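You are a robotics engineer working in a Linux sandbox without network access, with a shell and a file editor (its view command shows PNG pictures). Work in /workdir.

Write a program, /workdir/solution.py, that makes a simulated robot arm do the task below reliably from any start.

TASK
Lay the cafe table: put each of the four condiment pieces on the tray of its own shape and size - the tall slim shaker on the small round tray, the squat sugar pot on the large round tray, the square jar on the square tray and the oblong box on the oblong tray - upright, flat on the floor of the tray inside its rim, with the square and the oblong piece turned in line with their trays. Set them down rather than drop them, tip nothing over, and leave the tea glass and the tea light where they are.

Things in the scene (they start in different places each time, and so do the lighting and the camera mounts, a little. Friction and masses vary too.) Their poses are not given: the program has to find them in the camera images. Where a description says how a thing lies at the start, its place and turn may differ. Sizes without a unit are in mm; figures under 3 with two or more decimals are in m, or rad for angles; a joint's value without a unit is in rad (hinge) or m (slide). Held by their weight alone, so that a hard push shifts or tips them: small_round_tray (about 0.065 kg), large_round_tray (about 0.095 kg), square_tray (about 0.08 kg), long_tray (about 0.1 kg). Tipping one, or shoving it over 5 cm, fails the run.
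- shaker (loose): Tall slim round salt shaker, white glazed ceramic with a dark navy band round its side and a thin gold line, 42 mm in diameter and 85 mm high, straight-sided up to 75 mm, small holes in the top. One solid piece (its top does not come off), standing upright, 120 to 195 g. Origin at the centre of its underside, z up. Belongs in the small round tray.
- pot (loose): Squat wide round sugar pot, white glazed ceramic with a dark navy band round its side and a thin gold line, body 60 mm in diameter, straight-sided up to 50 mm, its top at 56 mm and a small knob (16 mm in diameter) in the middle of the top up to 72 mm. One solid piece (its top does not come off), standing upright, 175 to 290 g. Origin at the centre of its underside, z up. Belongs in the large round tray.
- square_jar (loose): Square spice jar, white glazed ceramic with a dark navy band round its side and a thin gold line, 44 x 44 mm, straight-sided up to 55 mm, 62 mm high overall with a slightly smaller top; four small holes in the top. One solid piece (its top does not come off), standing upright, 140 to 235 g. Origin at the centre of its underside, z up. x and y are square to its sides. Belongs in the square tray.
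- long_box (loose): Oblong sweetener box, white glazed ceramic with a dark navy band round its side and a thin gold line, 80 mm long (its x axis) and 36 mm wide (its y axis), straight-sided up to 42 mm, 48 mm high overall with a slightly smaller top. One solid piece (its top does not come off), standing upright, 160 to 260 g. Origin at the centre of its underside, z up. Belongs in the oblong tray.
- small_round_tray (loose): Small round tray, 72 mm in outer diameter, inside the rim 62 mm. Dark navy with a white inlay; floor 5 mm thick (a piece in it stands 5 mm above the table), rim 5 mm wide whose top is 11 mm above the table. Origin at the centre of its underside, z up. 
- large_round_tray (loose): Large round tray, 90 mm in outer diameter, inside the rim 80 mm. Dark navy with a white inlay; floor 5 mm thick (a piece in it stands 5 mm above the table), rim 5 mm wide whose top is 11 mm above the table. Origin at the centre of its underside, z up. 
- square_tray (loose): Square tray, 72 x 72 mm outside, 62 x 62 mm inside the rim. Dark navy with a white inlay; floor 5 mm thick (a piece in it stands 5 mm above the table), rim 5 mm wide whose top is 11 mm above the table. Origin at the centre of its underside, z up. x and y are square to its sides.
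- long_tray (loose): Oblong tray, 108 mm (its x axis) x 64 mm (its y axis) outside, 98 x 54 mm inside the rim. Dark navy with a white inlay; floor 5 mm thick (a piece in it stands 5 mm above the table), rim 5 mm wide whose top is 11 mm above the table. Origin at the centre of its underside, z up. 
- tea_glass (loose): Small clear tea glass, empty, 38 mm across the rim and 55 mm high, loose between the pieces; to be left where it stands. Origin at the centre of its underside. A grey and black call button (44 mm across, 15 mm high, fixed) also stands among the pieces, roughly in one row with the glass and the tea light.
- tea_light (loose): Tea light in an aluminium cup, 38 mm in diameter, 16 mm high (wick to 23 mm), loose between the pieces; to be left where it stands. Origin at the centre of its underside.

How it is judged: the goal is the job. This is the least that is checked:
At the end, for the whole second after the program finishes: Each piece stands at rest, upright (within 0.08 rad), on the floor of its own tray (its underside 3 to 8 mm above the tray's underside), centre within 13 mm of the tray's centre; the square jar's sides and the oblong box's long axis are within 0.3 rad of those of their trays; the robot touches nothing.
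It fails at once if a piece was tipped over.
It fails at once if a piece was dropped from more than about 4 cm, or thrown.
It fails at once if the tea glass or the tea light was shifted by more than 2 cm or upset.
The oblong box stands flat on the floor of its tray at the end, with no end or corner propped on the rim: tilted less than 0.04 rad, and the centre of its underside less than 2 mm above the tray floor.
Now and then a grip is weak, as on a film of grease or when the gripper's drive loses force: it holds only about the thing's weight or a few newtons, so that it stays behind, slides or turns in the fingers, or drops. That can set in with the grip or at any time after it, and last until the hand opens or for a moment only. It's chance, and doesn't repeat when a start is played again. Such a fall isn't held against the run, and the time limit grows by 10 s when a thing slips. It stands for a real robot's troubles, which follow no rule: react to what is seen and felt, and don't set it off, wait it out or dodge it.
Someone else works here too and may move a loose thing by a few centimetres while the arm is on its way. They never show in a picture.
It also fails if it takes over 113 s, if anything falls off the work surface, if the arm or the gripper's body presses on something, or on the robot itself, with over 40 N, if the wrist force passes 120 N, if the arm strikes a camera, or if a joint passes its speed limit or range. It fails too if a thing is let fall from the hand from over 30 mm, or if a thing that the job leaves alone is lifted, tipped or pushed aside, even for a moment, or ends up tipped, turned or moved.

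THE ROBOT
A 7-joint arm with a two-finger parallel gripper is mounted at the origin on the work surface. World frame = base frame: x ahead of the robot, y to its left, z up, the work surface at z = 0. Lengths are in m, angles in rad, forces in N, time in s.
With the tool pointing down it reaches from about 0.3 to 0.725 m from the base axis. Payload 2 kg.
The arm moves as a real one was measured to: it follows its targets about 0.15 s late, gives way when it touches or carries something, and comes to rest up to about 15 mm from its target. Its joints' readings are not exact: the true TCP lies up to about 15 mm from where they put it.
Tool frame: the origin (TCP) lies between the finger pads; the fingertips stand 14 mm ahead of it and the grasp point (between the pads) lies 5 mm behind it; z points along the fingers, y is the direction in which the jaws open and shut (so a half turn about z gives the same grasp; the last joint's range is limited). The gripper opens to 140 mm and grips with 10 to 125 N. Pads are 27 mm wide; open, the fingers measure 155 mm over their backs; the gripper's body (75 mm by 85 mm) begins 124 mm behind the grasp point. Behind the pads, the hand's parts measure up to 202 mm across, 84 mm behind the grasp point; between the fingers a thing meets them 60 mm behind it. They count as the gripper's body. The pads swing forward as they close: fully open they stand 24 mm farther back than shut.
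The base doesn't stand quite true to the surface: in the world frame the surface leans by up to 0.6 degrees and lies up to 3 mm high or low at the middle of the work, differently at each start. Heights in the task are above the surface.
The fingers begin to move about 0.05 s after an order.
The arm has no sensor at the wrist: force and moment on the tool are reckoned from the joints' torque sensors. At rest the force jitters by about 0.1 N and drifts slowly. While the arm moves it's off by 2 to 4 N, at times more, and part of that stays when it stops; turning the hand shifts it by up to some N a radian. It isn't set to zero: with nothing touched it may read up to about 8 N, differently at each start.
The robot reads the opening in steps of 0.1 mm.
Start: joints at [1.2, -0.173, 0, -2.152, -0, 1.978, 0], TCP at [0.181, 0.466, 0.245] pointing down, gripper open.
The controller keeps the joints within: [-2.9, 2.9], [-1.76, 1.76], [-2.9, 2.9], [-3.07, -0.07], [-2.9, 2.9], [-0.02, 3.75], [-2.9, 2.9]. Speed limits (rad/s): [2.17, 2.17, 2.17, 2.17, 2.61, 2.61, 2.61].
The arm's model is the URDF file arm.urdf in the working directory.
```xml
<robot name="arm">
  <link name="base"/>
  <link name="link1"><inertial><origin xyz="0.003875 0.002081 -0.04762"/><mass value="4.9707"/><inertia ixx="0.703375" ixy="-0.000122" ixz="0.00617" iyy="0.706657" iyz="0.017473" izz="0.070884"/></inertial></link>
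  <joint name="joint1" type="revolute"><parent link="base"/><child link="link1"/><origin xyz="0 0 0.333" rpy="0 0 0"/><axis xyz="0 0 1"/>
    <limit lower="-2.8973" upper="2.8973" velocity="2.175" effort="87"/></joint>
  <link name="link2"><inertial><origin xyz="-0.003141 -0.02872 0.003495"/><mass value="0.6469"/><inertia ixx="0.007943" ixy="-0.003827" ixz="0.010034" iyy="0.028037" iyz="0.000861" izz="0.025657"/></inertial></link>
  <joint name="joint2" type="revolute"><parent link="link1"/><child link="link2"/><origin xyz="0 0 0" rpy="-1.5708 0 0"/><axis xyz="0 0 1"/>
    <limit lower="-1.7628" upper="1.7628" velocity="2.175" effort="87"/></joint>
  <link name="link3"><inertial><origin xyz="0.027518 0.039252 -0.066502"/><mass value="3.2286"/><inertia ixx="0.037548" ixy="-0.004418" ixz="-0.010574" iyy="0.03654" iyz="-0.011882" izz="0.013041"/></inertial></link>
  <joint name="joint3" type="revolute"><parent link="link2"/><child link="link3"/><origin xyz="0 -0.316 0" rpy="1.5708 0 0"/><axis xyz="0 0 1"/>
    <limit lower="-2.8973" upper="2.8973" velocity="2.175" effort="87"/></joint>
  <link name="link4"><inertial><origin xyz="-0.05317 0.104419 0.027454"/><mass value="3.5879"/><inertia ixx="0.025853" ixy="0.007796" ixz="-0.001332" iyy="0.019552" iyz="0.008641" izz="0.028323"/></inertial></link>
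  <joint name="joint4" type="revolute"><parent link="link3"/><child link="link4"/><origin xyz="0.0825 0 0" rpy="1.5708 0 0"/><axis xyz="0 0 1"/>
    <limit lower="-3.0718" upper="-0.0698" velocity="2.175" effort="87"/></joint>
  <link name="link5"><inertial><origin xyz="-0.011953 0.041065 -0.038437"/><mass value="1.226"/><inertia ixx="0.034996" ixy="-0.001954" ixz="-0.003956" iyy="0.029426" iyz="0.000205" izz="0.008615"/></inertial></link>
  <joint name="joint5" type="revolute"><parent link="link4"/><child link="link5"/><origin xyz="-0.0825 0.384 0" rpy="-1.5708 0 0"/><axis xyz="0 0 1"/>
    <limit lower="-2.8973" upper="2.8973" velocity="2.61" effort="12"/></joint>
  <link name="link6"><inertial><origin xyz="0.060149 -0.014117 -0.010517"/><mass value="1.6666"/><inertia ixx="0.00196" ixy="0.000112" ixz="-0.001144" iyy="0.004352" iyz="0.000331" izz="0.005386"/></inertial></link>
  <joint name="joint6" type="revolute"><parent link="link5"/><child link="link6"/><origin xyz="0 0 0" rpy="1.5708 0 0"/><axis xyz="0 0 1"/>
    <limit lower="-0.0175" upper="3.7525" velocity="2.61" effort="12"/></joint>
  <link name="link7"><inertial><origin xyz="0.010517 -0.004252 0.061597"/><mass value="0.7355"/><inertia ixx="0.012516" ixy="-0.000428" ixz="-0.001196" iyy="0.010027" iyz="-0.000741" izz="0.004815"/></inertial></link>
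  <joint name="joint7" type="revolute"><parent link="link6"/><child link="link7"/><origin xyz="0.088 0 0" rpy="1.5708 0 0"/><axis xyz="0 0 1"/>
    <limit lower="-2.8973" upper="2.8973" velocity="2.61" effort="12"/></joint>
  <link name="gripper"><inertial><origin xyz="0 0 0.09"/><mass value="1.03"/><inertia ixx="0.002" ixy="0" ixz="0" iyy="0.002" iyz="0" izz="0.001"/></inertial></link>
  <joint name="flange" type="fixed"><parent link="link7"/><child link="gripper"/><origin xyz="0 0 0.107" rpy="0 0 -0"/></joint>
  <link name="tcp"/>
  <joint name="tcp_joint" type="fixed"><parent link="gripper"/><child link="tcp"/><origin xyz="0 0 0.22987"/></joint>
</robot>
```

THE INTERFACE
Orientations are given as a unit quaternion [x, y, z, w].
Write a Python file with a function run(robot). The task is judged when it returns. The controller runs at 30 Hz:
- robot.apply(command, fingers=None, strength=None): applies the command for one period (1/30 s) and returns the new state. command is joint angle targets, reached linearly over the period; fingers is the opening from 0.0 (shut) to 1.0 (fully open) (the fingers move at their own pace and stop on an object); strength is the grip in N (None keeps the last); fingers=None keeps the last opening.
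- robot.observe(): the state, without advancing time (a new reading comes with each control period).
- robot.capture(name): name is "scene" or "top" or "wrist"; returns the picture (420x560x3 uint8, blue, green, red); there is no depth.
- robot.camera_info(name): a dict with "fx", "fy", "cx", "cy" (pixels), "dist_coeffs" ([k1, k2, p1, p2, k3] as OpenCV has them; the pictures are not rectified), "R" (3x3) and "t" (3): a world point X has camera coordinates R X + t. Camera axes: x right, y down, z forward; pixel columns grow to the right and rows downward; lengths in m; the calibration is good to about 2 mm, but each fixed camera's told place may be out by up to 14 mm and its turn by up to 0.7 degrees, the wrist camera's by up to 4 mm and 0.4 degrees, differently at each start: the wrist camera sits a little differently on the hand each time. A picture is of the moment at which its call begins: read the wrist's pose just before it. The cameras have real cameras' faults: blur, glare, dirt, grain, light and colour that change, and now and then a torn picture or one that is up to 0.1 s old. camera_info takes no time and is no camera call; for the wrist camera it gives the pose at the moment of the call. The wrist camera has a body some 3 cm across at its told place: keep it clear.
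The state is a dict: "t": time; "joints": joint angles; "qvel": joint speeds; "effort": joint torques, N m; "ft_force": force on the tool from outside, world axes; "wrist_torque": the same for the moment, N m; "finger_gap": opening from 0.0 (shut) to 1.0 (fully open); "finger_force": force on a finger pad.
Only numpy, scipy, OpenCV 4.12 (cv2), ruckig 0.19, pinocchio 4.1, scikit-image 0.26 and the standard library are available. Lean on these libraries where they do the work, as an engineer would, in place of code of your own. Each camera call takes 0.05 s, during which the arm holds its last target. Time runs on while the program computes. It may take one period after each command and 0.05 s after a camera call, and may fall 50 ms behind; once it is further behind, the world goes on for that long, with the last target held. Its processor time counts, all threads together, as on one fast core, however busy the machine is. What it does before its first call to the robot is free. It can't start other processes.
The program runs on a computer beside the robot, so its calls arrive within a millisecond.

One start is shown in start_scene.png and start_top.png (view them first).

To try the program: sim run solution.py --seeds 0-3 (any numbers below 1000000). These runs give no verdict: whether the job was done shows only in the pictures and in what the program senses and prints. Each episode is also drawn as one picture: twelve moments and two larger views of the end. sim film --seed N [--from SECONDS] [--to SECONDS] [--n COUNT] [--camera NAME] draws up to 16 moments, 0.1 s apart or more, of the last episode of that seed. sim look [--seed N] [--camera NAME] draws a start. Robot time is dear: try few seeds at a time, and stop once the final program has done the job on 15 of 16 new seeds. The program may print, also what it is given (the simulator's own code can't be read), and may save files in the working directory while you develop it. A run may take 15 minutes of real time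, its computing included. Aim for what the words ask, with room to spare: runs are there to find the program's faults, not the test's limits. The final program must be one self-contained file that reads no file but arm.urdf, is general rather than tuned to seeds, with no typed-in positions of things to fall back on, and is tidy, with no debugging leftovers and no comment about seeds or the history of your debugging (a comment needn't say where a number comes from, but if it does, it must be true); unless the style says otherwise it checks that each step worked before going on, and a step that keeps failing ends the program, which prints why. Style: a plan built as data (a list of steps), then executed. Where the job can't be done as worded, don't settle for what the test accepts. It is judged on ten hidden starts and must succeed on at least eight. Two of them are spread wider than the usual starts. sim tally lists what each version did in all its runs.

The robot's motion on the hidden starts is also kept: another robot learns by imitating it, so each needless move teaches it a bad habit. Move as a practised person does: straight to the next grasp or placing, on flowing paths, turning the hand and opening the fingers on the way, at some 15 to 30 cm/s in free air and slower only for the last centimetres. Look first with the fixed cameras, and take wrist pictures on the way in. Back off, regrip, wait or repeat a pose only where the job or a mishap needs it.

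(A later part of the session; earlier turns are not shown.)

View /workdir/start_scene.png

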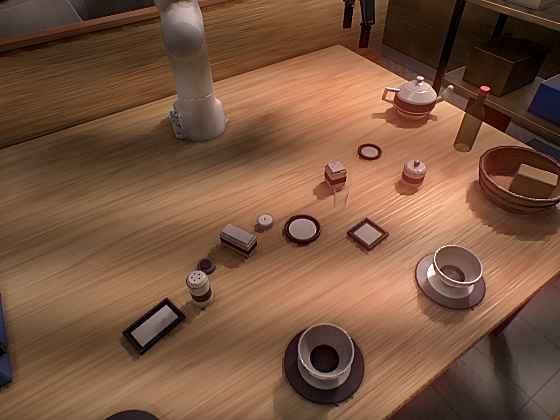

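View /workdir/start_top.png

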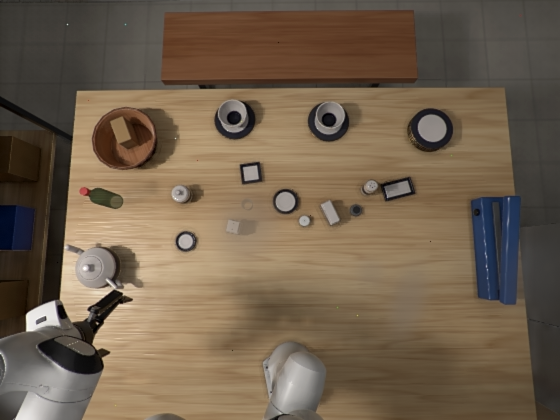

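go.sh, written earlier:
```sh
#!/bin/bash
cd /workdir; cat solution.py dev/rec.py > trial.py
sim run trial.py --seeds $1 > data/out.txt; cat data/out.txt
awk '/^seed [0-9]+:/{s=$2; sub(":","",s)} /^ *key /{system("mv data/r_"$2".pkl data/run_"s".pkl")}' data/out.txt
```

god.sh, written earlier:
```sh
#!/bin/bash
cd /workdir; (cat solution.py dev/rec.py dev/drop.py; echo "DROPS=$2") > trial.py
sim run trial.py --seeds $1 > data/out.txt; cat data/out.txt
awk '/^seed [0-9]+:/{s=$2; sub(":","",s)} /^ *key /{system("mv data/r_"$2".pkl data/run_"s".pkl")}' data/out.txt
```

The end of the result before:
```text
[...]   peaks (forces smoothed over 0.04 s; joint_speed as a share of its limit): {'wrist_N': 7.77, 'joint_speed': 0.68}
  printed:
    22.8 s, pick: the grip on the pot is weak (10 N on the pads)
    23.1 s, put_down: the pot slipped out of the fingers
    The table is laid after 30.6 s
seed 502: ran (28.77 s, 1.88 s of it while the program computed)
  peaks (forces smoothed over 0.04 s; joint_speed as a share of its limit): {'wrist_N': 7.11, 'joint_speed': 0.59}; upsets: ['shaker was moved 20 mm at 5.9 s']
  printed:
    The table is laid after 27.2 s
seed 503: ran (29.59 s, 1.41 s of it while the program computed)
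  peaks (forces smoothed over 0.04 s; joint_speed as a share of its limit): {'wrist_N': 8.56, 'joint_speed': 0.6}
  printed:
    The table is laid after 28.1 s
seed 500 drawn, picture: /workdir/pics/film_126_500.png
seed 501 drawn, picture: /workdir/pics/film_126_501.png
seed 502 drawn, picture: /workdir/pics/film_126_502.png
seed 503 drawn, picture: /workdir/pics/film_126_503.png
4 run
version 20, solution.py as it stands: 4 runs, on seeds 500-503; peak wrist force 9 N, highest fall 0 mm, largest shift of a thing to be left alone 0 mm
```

```bash
cd /workdir && python3 dev/an.py 400 traj 16.6 19.4 | cut -c1-150; sim film --seed 501 --from 22.3 --to 26.8 --n 16 --camera wrist
```

View /workdir/pics/part_17_501.png

```text
16.62 [ 337.6 -308.4   45.9] err [-0.1  0.2  1.3] rot [0.1 0.1 0.2] yaw -0.50 F [-4.3  0.2  1.1] gap 51.3 ff 0.0
16.69 [ 337.6 -308.4   45.9] err [0.  0.1 1.3] rot [0.  0.1 0.1] yaw -0.50 F [-4.3  0.5  1.5] gap 45.3 ff 0.0
16.76 [ 337.6 -308.4   45.9] err [ 0.4 -0.1  1.6] rot [0.  0.  0.1] yaw -0.50 F [-7.2  2.8 11.3] gap 40.5 ff 44.1
16.82 [ 337.6 -308.4   45.9] err [ 0.8 -0.3  1.7] rot [-0.  -0.   0.1] yaw -0.50 F [-4.5  1.1  2.8] gap 40.5 ff 44.6
16.89 [ 337.6 -308.4   46.1] err [ 0.7 -0.3  1.5] rot [-0.  -0.   0.1] yaw -0.50 F [-4.3  0.7  2.8] gap 40.5 ff 44.7
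17.01 [ 337.6 -308.4   48.5] err [ 0.7 -0.3 -1. ] rot [-0.  -0.   0.1] yaw -0.50 F [-3.7 -0.2  0.9] gap 41.3 ff 11.5
17.12 [ 337.6 -308.4   58.7] err [  1.   -0.5 -10.4] rot [-0.1 -0.1  0.1] yaw -0.50 F [-3.9 -0.  -1.3] gap 41.4 ff 6.8
17.19 [ 337.6 -308.4   67.3] err [  1.2  -0.7 -15.9] rot [-0.2 -0.2  0.1] yaw -0.50 F [-3.9 -0.2 -2. ] gap 41.4 ff 6.3
17.26 [ 337.6 -308.4   76.2] err [  1.5  -1.  -18.3] rot [-0.1 -0.1  0.1] yaw -0.50 F [-3.6  0.4 -0.7] gap 41.4 ff 5.4
17.32 [ 337.6 -308.4   84.2] err [  2.4  -1.8 -16.6] rot [-0.1 -0.1  0.1] yaw -0.50 F [-4.5 -0.8  0.4] gap 41.4 ff 4.4
17.39 [ 337.6 -308.4   89.8] err [  3.1  -2.5 -12.1] rot [-0.2 -0.2  0.1] yaw -0.50 F [-3.2  0.2 -0.5] gap 41.3 ff 5.5
17.46 [ 337.6 -308.4   92.6] err [ 3.3 -2.7 -6.7] rot [-0.2 -0.2  0.1] yaw -0.50 F [-3.4 -0.5  0.8] gap 40.9 ff 6.7
17.52 [ 337.6 -308.4   92.5] err [ 2.8 -2.3 -1.8] rot [-0.2 -0.1  0.1] yaw -0.50 F [-3.9  0.7  5.5] gap 39.8 ff 6.8
17.59 [ 337.6 -308.4   89.5] err [ 3.  -2.4  3.7] rot [-0.2 -0.2  0.1] yaw -0.50 F [-3.5  1.2  6. ] gap 37.8 ff 6.8
17.66 [ 337.6 -308.4   83.7] err [ 3.1 -2.3  9.8] rot [-0.3 -0.3  0.1] yaw -0.50 F [-2.7  0.2  7.8] gap 37.5 ff 8.0
17.73 [ 337.6 -308.4   75.7] err [ 3.  -2.3 16.5] rot [-0.3 -0.2  0.1] yaw -0.50 F [-3.6  1.3 14.7] gap 37.5 ff 17.0
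17.79 [ 337.6 -308.4   66.9] err [ 2.9 -2.1 21.3] rot [-0.3 -0.3  0.1] yaw -0.50 F [-2.1 -0.3  5.8] gap 40.6 ff 7.7
17.86 [ 337.6 -308.4   58.6] err [ 0.6 -0.  19. ] rot [-0.2 -0.1  0.1] yaw -0.50 F [-5.4 -0.7  2.7] gap 41.2 ff 6.7
17.93 [ 337.6 -308.4   52.2] err [-1.5  2.  12.6] rot [0.  0.  0.1] yaw -0.50 F [-4.1 -0.9  2. ] gap 41.3 ff 6.8
17.99 [ 337.6 -308.4   48.6] err [-2.5  2.9  5.2] rot [0.1 0.2 0.1] yaw -0.50 F [-5.2 -0.3 -0. ] gap 41.4 ff 6.8
18.06 [ 337.6 -308.4   47.3] err [-2.4  2.8 -0.5] rot [0.2 0.2 0.1] yaw -0.50 F [-3.7 -0.1  0.4] gap 41.4 ff 6.8
18.12 [ 337.6 -308.4   47.2] err [-2.1  2.6 -3.3] rot [0.2 0.2 0.1] yaw -0.50 F [-5.1  0.5 -0.5] gap 45.7 ff 0.0
18.19 [ 337.6 -308.4   47.2] err [-1.9  2.3 -3.5] rot [0.2 0.2 0.1] yaw -0.50 F [-5.8  0.3  0.6] gap 50.9 ff 0.0
18.26 [ 337.6 -308.4   47.4] err [-1.3  1.8 -3.2] rot [0.1 0.1 0.1] yaw -0.50 F [-5.  -0.3 -0.6] gap 56.3 ff 0.0
18.38 [ 337.6 -308.4   49.8] err [-0.3  0.9 -4.8] rot [0.  0.  0.1] yaw -0.50 F [-5.4  0.1 -0.7] gap 63.6 ff 0.0
18.44 [ 337.6 -308.4   54.6] err [ 0.6  0.1 -8.8] rot [-0.  -0.   0.1] yaw -0.50 F [-4.6 -0.1 -1.9] gap 64.5 ff 0.0
18.51 [ 337.6 -308.4   62.3] err [  1.9  -1.1 -13.3] rot [-0.2 -0.2  0.1] yaw -0.50 F [-4.7 -0.4 -1.2] gap 64.5 ff 0.0
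18.62 [ 337.6 -308.4   80.7] err [  3.   -2.1 -17.3] rot [-0.2 -0.2  0.1] yaw -0.50 F [-2.9  0.4 -1.4] gap 64.5 ff 0.0
18.69 [ 337.6 -308.4   91.7] err [  3.8  -2.8 -16.3] rot [-0.2 -0.2  0.1] yaw -0.50 F [-3.8  0.2 -0.1] gap 64.5 ff 0.0
18.76 [ 337.6 -308.4  101.3] err [  3.8  -2.9 -13.9] rot [-0.2 -0.2  0.1] yaw -0.50 F [-3.8  1.1  0.6] gap 64.5 ff 0.0
18.82 [ 338.2 -308.2  110.3] err [  3.   -2.9 -11.9] rot [-0.2 -0.2  0.1] yaw -0.50 F [-4.3  0.5  0.9] gap 66.5 ff 0.0
18.94 [ 340.4 -307.7  113.9] err [ 0.2 -2.6 -2.3] rot [-0.2 -0.1  0. ] yaw -0.50 F [-4.1  0.2  0.6] gap 68.0 ff 0.0
19.01 [ 341.1 -307.6  113.1] err [-0.1 -1.9  1.4] rot [-0.1 -0.1 -0. ] yaw -0.50 F [-4.2  0.   0.9] gap 68.0 ff 0.0
19.07 [ 340.6 -307.5  109.4] err [ 0.9 -1.   4.9] rot [-0.1 -0.1 -0.1] yaw -0.50 F [-4.2  0.2 -0.4] gap 68.0 ff 0.0
19.19 [ 340.1 -307.5   96.2] err [-0.7  1.5 12.1] rot [ 0.1  0.2 -0.1] yaw -0.50 F [-4.  -0.3  1.5] gap 68.0 ff 0.0
19.26 [ 340.1 -307.9   86.4] err [-1.7  2.8 14.2] rot [ 0.2  0.3 -0.1] yaw -0.50 F [-4.3 -0.4  2.3] gap 68.0 ff 0.0
19.32 [ 340.1 -307.9   76.7] err [-1.8  2.9 14.1] rot [ 0.2  0.2 -0.1] yaw -0.50 F [-4.3  0.4  3.1] gap 68.0 ff 0.0
19.39 [ 340.1 -307.9   65.7] err [-1.8  2.9 14.1] rot [ 0.2  0.2 -0.1] yaw -0.50 F [-4.6  0.2  1.9] gap 68.0 ff 0.0
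picture: /workdir/pics/part_17_501.png
```

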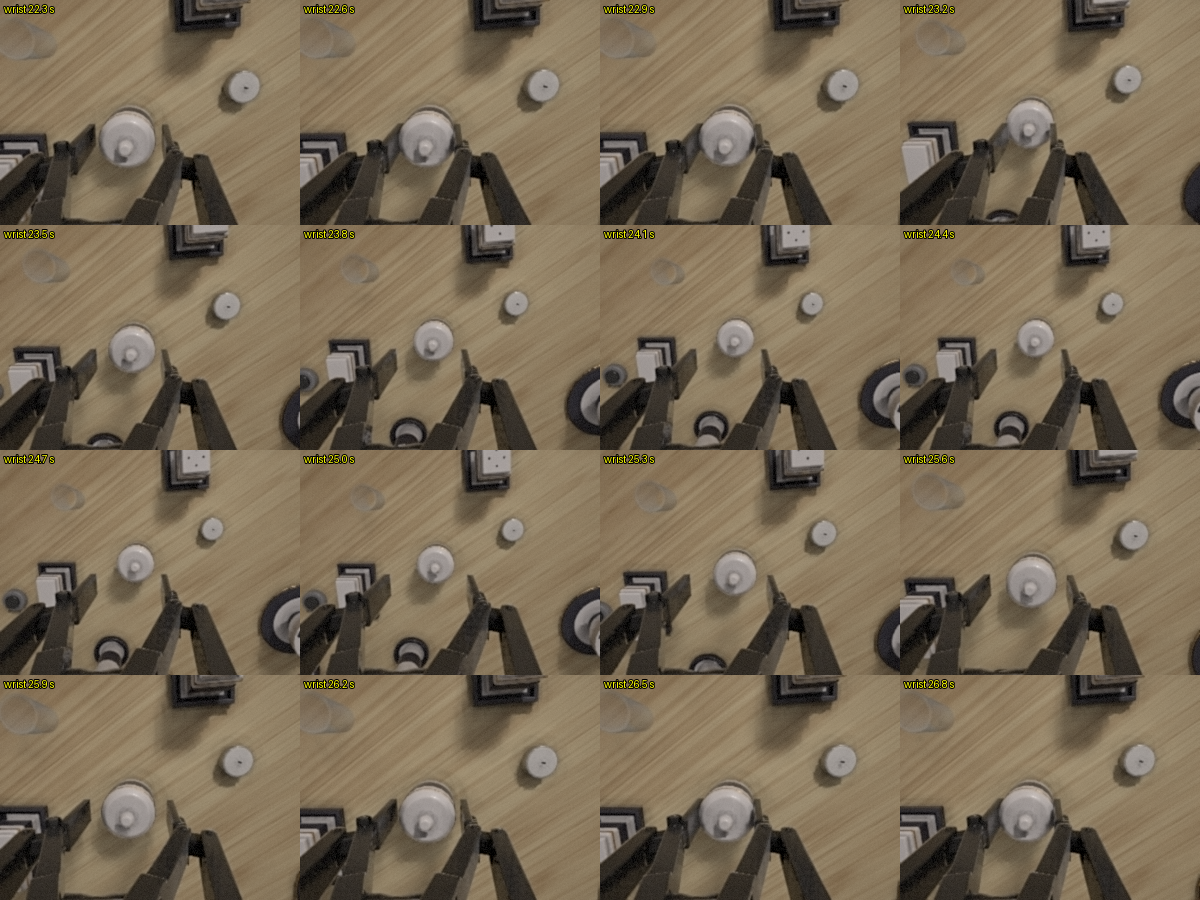

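```bash
cd /workdir && cat > /tmp/e.py <<'E'
import sys,re; sys.path.insert(0,'/workdir/dev')
from ed import Ed
e=Ed()
e.rep("""        lift = max(clear - self.table.drift[2] + HEADROOM, 23 * MM + CARRY_ARC)
        arm.lift.aim(base + lift, speed=lift / 0.55)     # still rising when the carry sets off
""","""        arm.lift.aim(base + max(clear - self.table.drift[2] + HEADROOM, 23 * MM + CARRY_ARC), LIFT_OFF_SPEED)
""")
e.rep("# The lift begins straight up, and","# The lift begins gently and straight up, and")
e.rep("""        self.wrist_view()
        if self.grip_is_weak():
            raise""","""        if not self.grip_is_weak():
            self.wrist_view()
        if self.grip_is_weak():
            raise""")
e.rep("MOST_FAILURES = 4 ","LIFT_OFF_SPEED = 0.065\nMOST_FAILURES = 4 ")
e.rep("<= [4 * MM, 4 * MM, 0.06, 0.08, 0.05])","<= [7 * MM, 7 * MM, 0.06, 0.08, 0.05])")
e.save()
E
python3 /tmp/e.py; awk 'length>120{print FNR": "length}' solution.py; sed -n '/def pick/,/def place/p' solution.py; cat dev/god.sh
```

```text
    def pick(self, piece):
        """Goes to the piece, grips it and begins to lift it."""
        arm, shape = self.arm, SHAPES[piece]
        self.table.laid.discard(piece)
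        grasp, chosen_for = choose_grasp(piece, self.poses, arm.reference[3]), self.poses[piece]

        def aim():
            nonlocal grasp, chosen_for
            pose = self.poses[piece]
            if apart(pose, chosen_for) > 0.02:
                grasp, chosen_for = choose_grasp(piece, self.poses, grasp.yaw), pose
            yaw = grasp.yaw + wrap(yaw_of(pose) - yaw_of(chosen_for), shape.period)
            z = pose.translation[2] + TIP_HEIGHT[piece] + tip_ahead(grasp.width)
            return np.r_[pose.translation[:2], z, yaw, 0.0], tip_ahead(grasp.width)

        around_it = np.all(np.abs(aim()[0] - arm.reference) <= [7 * MM, 7 * MM, 0.06, 0.08, 0.05])
        if not around_it or arm.wanted_opening < grasp.width + FINGER_ROOM:
            self.travel(piece, aim, grasp.width / 2 + 40 * MM, REACH_ARC, lambda: grasp.width + 2 * FINGER_ROOM)
        forces, start, first_goal = deque(maxlen=10), arm.time, aim()[0]
        while arm.time - start < 3:
            goal, _ = aim()
            above, off = arm.pose.translation[2] - goal[2], norm(goal[:2] - arm.pose.translation[:2])
            if above < 9 * MM and off < 4 * MM:
                break
            arm.aim(goal)
            if arm.reference[2] - goal[2] > 12 * MM:
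                arm.lift.run_at(-np.clip(2.4 * (arm.reference[2] - goal[2]) + 0.01, 0, 0.15))
            else:
                arm.lift.aim(goal[2])
            self.carry_on(piece, above > 0.02)
            forces.append(arm.state["ft_force"][2])
            if forces[-1] > np.median(forces) + 7 or norm((goal - first_goal)[:2]) > 11 * MM:
                raise Mishap(f"the way down to the {piece} was not clear", [Step("find", piece), self.step])
        arm.lift.aim(goal[2])
        arm.fingers(grasp.width - 14 * MM, 0.09)
        gaps = deque([np.inf] * 3, maxlen=3)
        while arm.opening > arm.wanted_opening or gaps[0] - gaps[-1] > 0.3 * MM:
            arm.tick()
            gaps.append(arm.gap)
        if abs(arm.gap - grasp.width) > 5 * MM:
            raise Mishap(f"the fingers closed to {arm.gap / MM:.0f} mm, not on the {piece}",
                         [Step("find", piece), self.step])
        self.load = Load(piece, arm.pose.actInv(self.poses.pop(piece)), arm.gap)
        # The lift begins gently and straight up, and a picture shows whether the piece comes along.
        base = arm.pose.translation[2]
        clear = self.table.clear_height(arm.reference, self.poses[TRAY_OF[piece]].translation, carry_radius(piece))
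        arm.lift.aim(base + max(clear - self.table.drift[2] + HEADROOM, 23 * MM + CARRY_ARC), LIFT_OFF_SPEED)
        self.wrist_view(first_of_load=True)
        while arm.pose.translation[2] < base + 8 * MM and not self.grip_is_weak() and arm.time - start < 6:
            self.carry_on(piece, look=False)
        if not self.grip_is_weak():
            self.wrist_view()
        if self.grip_is_weak():
            raise Mishap(f"the grip on the {piece} is weak ({arm.state['finger_force']:.0f} N on the pads)",
                         [Step("put_down", piece), self.step])

    def put_down(self, piece):
        """Sets the piece down at once and opens the hand, ready for a new grip."""
        arm, load, level = self.arm, self.load, self.table.drift[2]
        arm.halt()
        spot, yaw = arm.level.stopping_point, arm.turn.stopping_point

        def aim():
            below = arm.pose.translation[2] - SHAPES[piece].body(arm.pose * load.pose)[:, 2].min()
            return np.r_[spot, level + below, yaw, 0.0], below

        def height():
            return max(arm.pose.translation[2], arm.lift.stopping_point[0]) - aim()[0][2]

        if height() > 20 * MM:
            self.lower_load(aim, TRAY_OF[piece])
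        else:
            start = arm.time
            arm.lift.aim(aim()[0][2] - 3 * MM)
            while height() > 0 and arm.time - start < 1:
                self.carry_on(piece, look=False)
        self.let_go(level)

    def place(self, piece):
#!/bin/bash
cd /workdir; (cat solution.py dev/rec.py dev/drop.py; echo "DROPS=$2") > trial.py
sim run trial.py --seeds $1 > data/out.txt; cat data/out.txt
awk '/^seed [0-9]+:/{s=$2; sub(":","",s)} /^ *key /{system("mv data/r_"$2".pkl data/run_"s".pkl")}' data/out.txt
```

```bash
cd /workdir && dev/go.sh 501 && python3 dev/speed.py 501; sim run solution.py --seeds 600-603; sim tally | tail -2
```

View /workdir/pics/sp.png

```text
seed 501: ran (30.06 s, 1.43 s of it while the program computed)
  peaks (forces smoothed over 0.04 s; joint_speed as a share of its limit): {'wrist_N': 7.97, 'joint_speed': 0.69}
  printed:
    16.9 s, pick: the grip on the long_box is weak (20 N on the pads)
    The table is laid after 28.1 s
    key 24737
seed 501 drawn, picture: /workdir/pics/film_127_501.png
1 run
seed 600: ran (28.04 s, 1.51 s of it while the program computed)
  peaks (forces smoothed over 0.04 s; joint_speed as a share of its limit): {'wrist_N': 8.77, 'joint_speed': 0.54}
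  printed:
    The table is laid after 26.4 s
seed 601: ran (31.02 s, 1.26 s of it while the program computed)
  peaks (forces smoothed over 0.04 s; joint_speed as a share of its limit): {'wrist_N': 10.36, 'joint_speed': 0.54}
  printed:
    The table is laid after 29.5 s
seed 602: ran (30.53 s, 1.15 s of it while the program computed)
  peaks (forces smoothed over 0.04 s; joint_speed as a share of its limit): {'wrist_N': 7.74, 'joint_speed': 0.54}
  printed:
    The table is laid after 29.0 s
seed 603: ran (32.16 s, 1.34 s of it while the program computed)
  peaks (forces smoothed over 0.04 s; joint_speed as a share of its limit): {'wrist_N': 7.92, 'joint_speed': 0.56}
  printed:
    17.3 s, pick: the grip on the square_jar is weak (13 N on the pads)
    The table is laid after 30.5 s
seed 600 drawn, picture: /workdir/pics/film_131_600.png
seed 601 drawn, picture: /workdir/pics/film_131_601.png
seed 602 drawn, picture: /workdir/pics/film_131_602.png
seed 603 drawn, picture: /workdir/pics/film_131_603.png
4 run
version 21, trial.py: 1 runs, on seeds 501; peak wrist force 8 N, highest fall 0 mm, largest shift of a thing to be left alone 0 mm
version 22, solution.py as it stands: 4 runs, on seeds 600-603; peak wrist force 10 N, highest fall 0 mm, largest shift of a thing to be left alone 0 mm
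```

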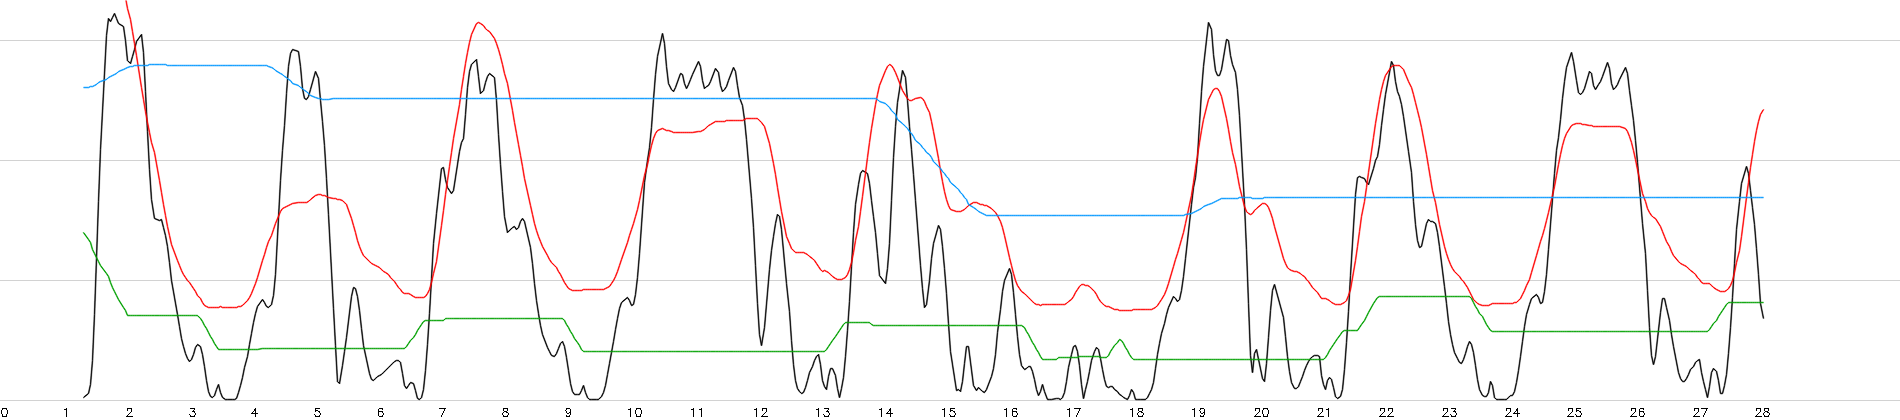

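```bash
cd /workdir && cat > /tmp/e.py <<'E'
import sys,re; sys.path.insert(0,'/workdir/dev')
from ed import Ed
e=Ed()
e.rep("crossing = confirmed = False","crossing = confirmed = in_sight = False")
e.rep("""            lookout = 0.0 if confirmed else CARRY_ARC * (1 + misses)    # lower down, the load hides the focus
""","""            # Lower down the load hides more, so the hand stays up while the focus is out of sight.
            lookout = 0.0 if confirmed or in_sight else CARRY_ARC * (1 + misses)
""")
e.rep("""                misses = misses + 1 if off < 0.01 and not measured else 0
""","""                misses, in_sight = misses + 1 if off < 0.01 and not measured else 0, focus in table.sightings
""")
e.save()
E
python3 /tmp/e.py; awk 'length>120{print FNR": "length}' solution.py; md5sum solution.py; sim run solution.py --seeds 700-703; sim tally | tail -1; sim run solution.py --seeds 704-707; sim tally | tail -1
```

```text
782f371193e4516c490a5bea70121080  solution.py
seed 700: ran (30.53 s, 1.5 s of it while the program computed)
  peaks (forces smoothed over 0.04 s; joint_speed as a share of its limit): {'wrist_N': 9.36, 'joint_speed': 0.6}; upsets: ['shaker was moved 31 mm at 13.2 s']
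  printed:
    10.5 s, pick: the grip on the square_jar is weak (22 N on the pads)
    18.7 s, pick: the grip on the long_box is weak (14 N on the pads)
    The table is laid after 29.0 s
seed 701: ran (38.43 s, 1.44 s of it while the program computed)
  peaks (forces smoothed over 0.04 s; joint_speed as a share of its limit): {'wrist_N': 9.13, 'joint_speed': 0.49}; upsets: ['shaker was moved 23 mm at 8.4 s']
  printed:
    5.7 s, pick: the grip on the pot is weak (18 N on the pads)
    13.8 s, pick: the grip on the shaker is weak (14 N on the pads)
    17.2 s, place: the shaker is no longer over its place
    The table is laid after 36.8 s
seed 702: ran (31.96 s, 1.36 s of it while the program computed)
  peaks (forces smoothed over 0.04 s; joint_speed as a share of its limit): {'wrist_N': 7.11, 'joint_speed': 0.67}
  printed:
    12.1 s, place: the square_jar is slipping
    The table is laid after 30.4 s
seed 703: ran (30.06 s, 1.27 s of it while the program computed)
  peaks (forces smoothed over 0.04 s; joint_speed as a share of its limit): {'wrist_N': 8.27, 'joint_speed': 0.49}
  printed:
    The table is laid after 28.5 s
seed 700 drawn, picture: /workdir/pics/film_135_700.png
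seed 701 drawn, picture: /workdir/pics/film_135_701.png
seed 702 drawn, picture: /workdir/pics/film_135_702.png
seed 703 drawn, picture: /workdir/pics/film_135_703.png
4 run
version 23, solution.py as it stands: 4 runs, on seeds 700-703; peak wrist force 9 N, highest fall 0 mm, largest shift of a thing to be left alone 0 mm
seed 704: ran (28.7 s, 1.13 s of it while the program computed)
  peaks (forces smoothed over 0.04 s; joint_speed as a share of its limit): {'wrist_N': 8.42, 'joint_speed': 0.62}; upsets: ['shaker was moved 15 mm at 5.3 s']
  printed:
    14.9 s, pick: the grip on the square_jar is weak (19 N on the pads)
    The table is laid after 27.2 s
seed 705: ran (31.1 s, 1.08 s of it while the program computed)
  peaks (forces smoothed over 0.04 s; joint_speed as a share of its limit): {'wrist_N': 9.35, 'joint_speed': 0.36}; upsets: ['shaker was moved 32 mm at 1.6 s']
  printed:
    The table is laid after 29.6 s
seed 706: ran (31.01 s, 1.29 s of it while the program computed)
  peaks (forces smoothed over 0.04 s; joint_speed as a share of its limit): {'wrist_N': 11.03, 'joint_speed': 0.51}
  printed:
    18.4 s, pick: the grip on the square_jar is weak (22 N on the pads)
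    The table is laid after 29.5 s
seed 707: ran (27.34 s, 1.04 s of it while the program computed)
  peaks (forces smoothed over 0.04 s; joint_speed as a share of its limit): {'wrist_N': 8.15, 'joint_speed': 0.49}
  printed:
    The table is laid after 25.8 s
seed 704 drawn, picture: /workdir/pics/film_139_704.png
seed 705 drawn, picture: /workdir/pics/film_139_705.png
seed 706 drawn, picture: /workdir/pics/film_139_706.png
seed 707 drawn, picture: /workdir/pics/film_139_707.png
4 run
version 23, solution.py as it stands: 8 runs, on seeds 700-707; peak wrist force 11 N, highest fall 0 mm, largest shift of a thing to be left alone 0 mm
```

View /workdir/pics/film_135_701.png

```bash
cd /workdir && sim film --seed 701 --from 15.6 --to 20.1 --n 16 --camera wrist; cat > dev/ends.py <<'E'
import cv2,glob,sys,numpy as np
rows=[]
for s in sys.argv[1:]:
    f=max(glob.glob(f'pics/film_*_{s}.png'),key=lambda f:int(f.split('_')[1])); im=cv2.imread(f)
    z=lambda a:cv2.resize(a,(533,400),interpolation=cv2.INTER_CUBIC)
    r=np.hstack([z(im[505:655,930:1150]),z(im[675:,:600]),z(im[790:1000,760:1060])]); cv2.putText(r,s,(5,25),0,.9,(255,0,255),2); rows.append(r)
cv2.imwrite('pics/ends.png',np.vstack(rows))
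E
python3 dev/ends.py 700 701 702 703; cp pics/ends.png pics/ends1.png; python3 dev/ends.py 704 705 706 707
```

View /workdir/pics/part_18_701.png

View /workdir/pics/ends1.png

View /workdir/pics/ends.png

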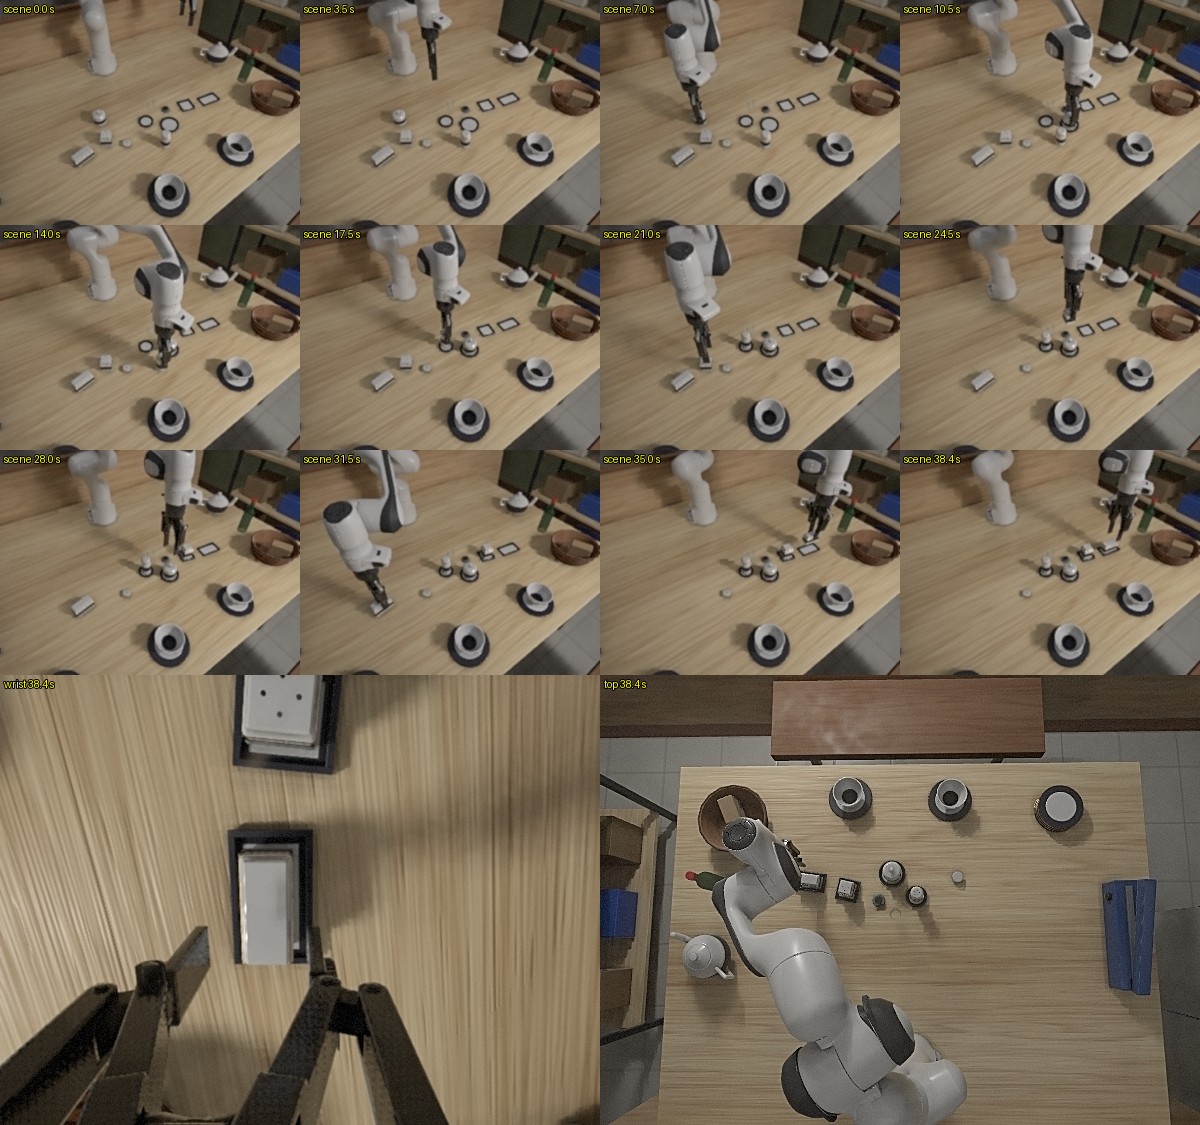

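```text
picture: /workdir/pics/part_18_701.png
```

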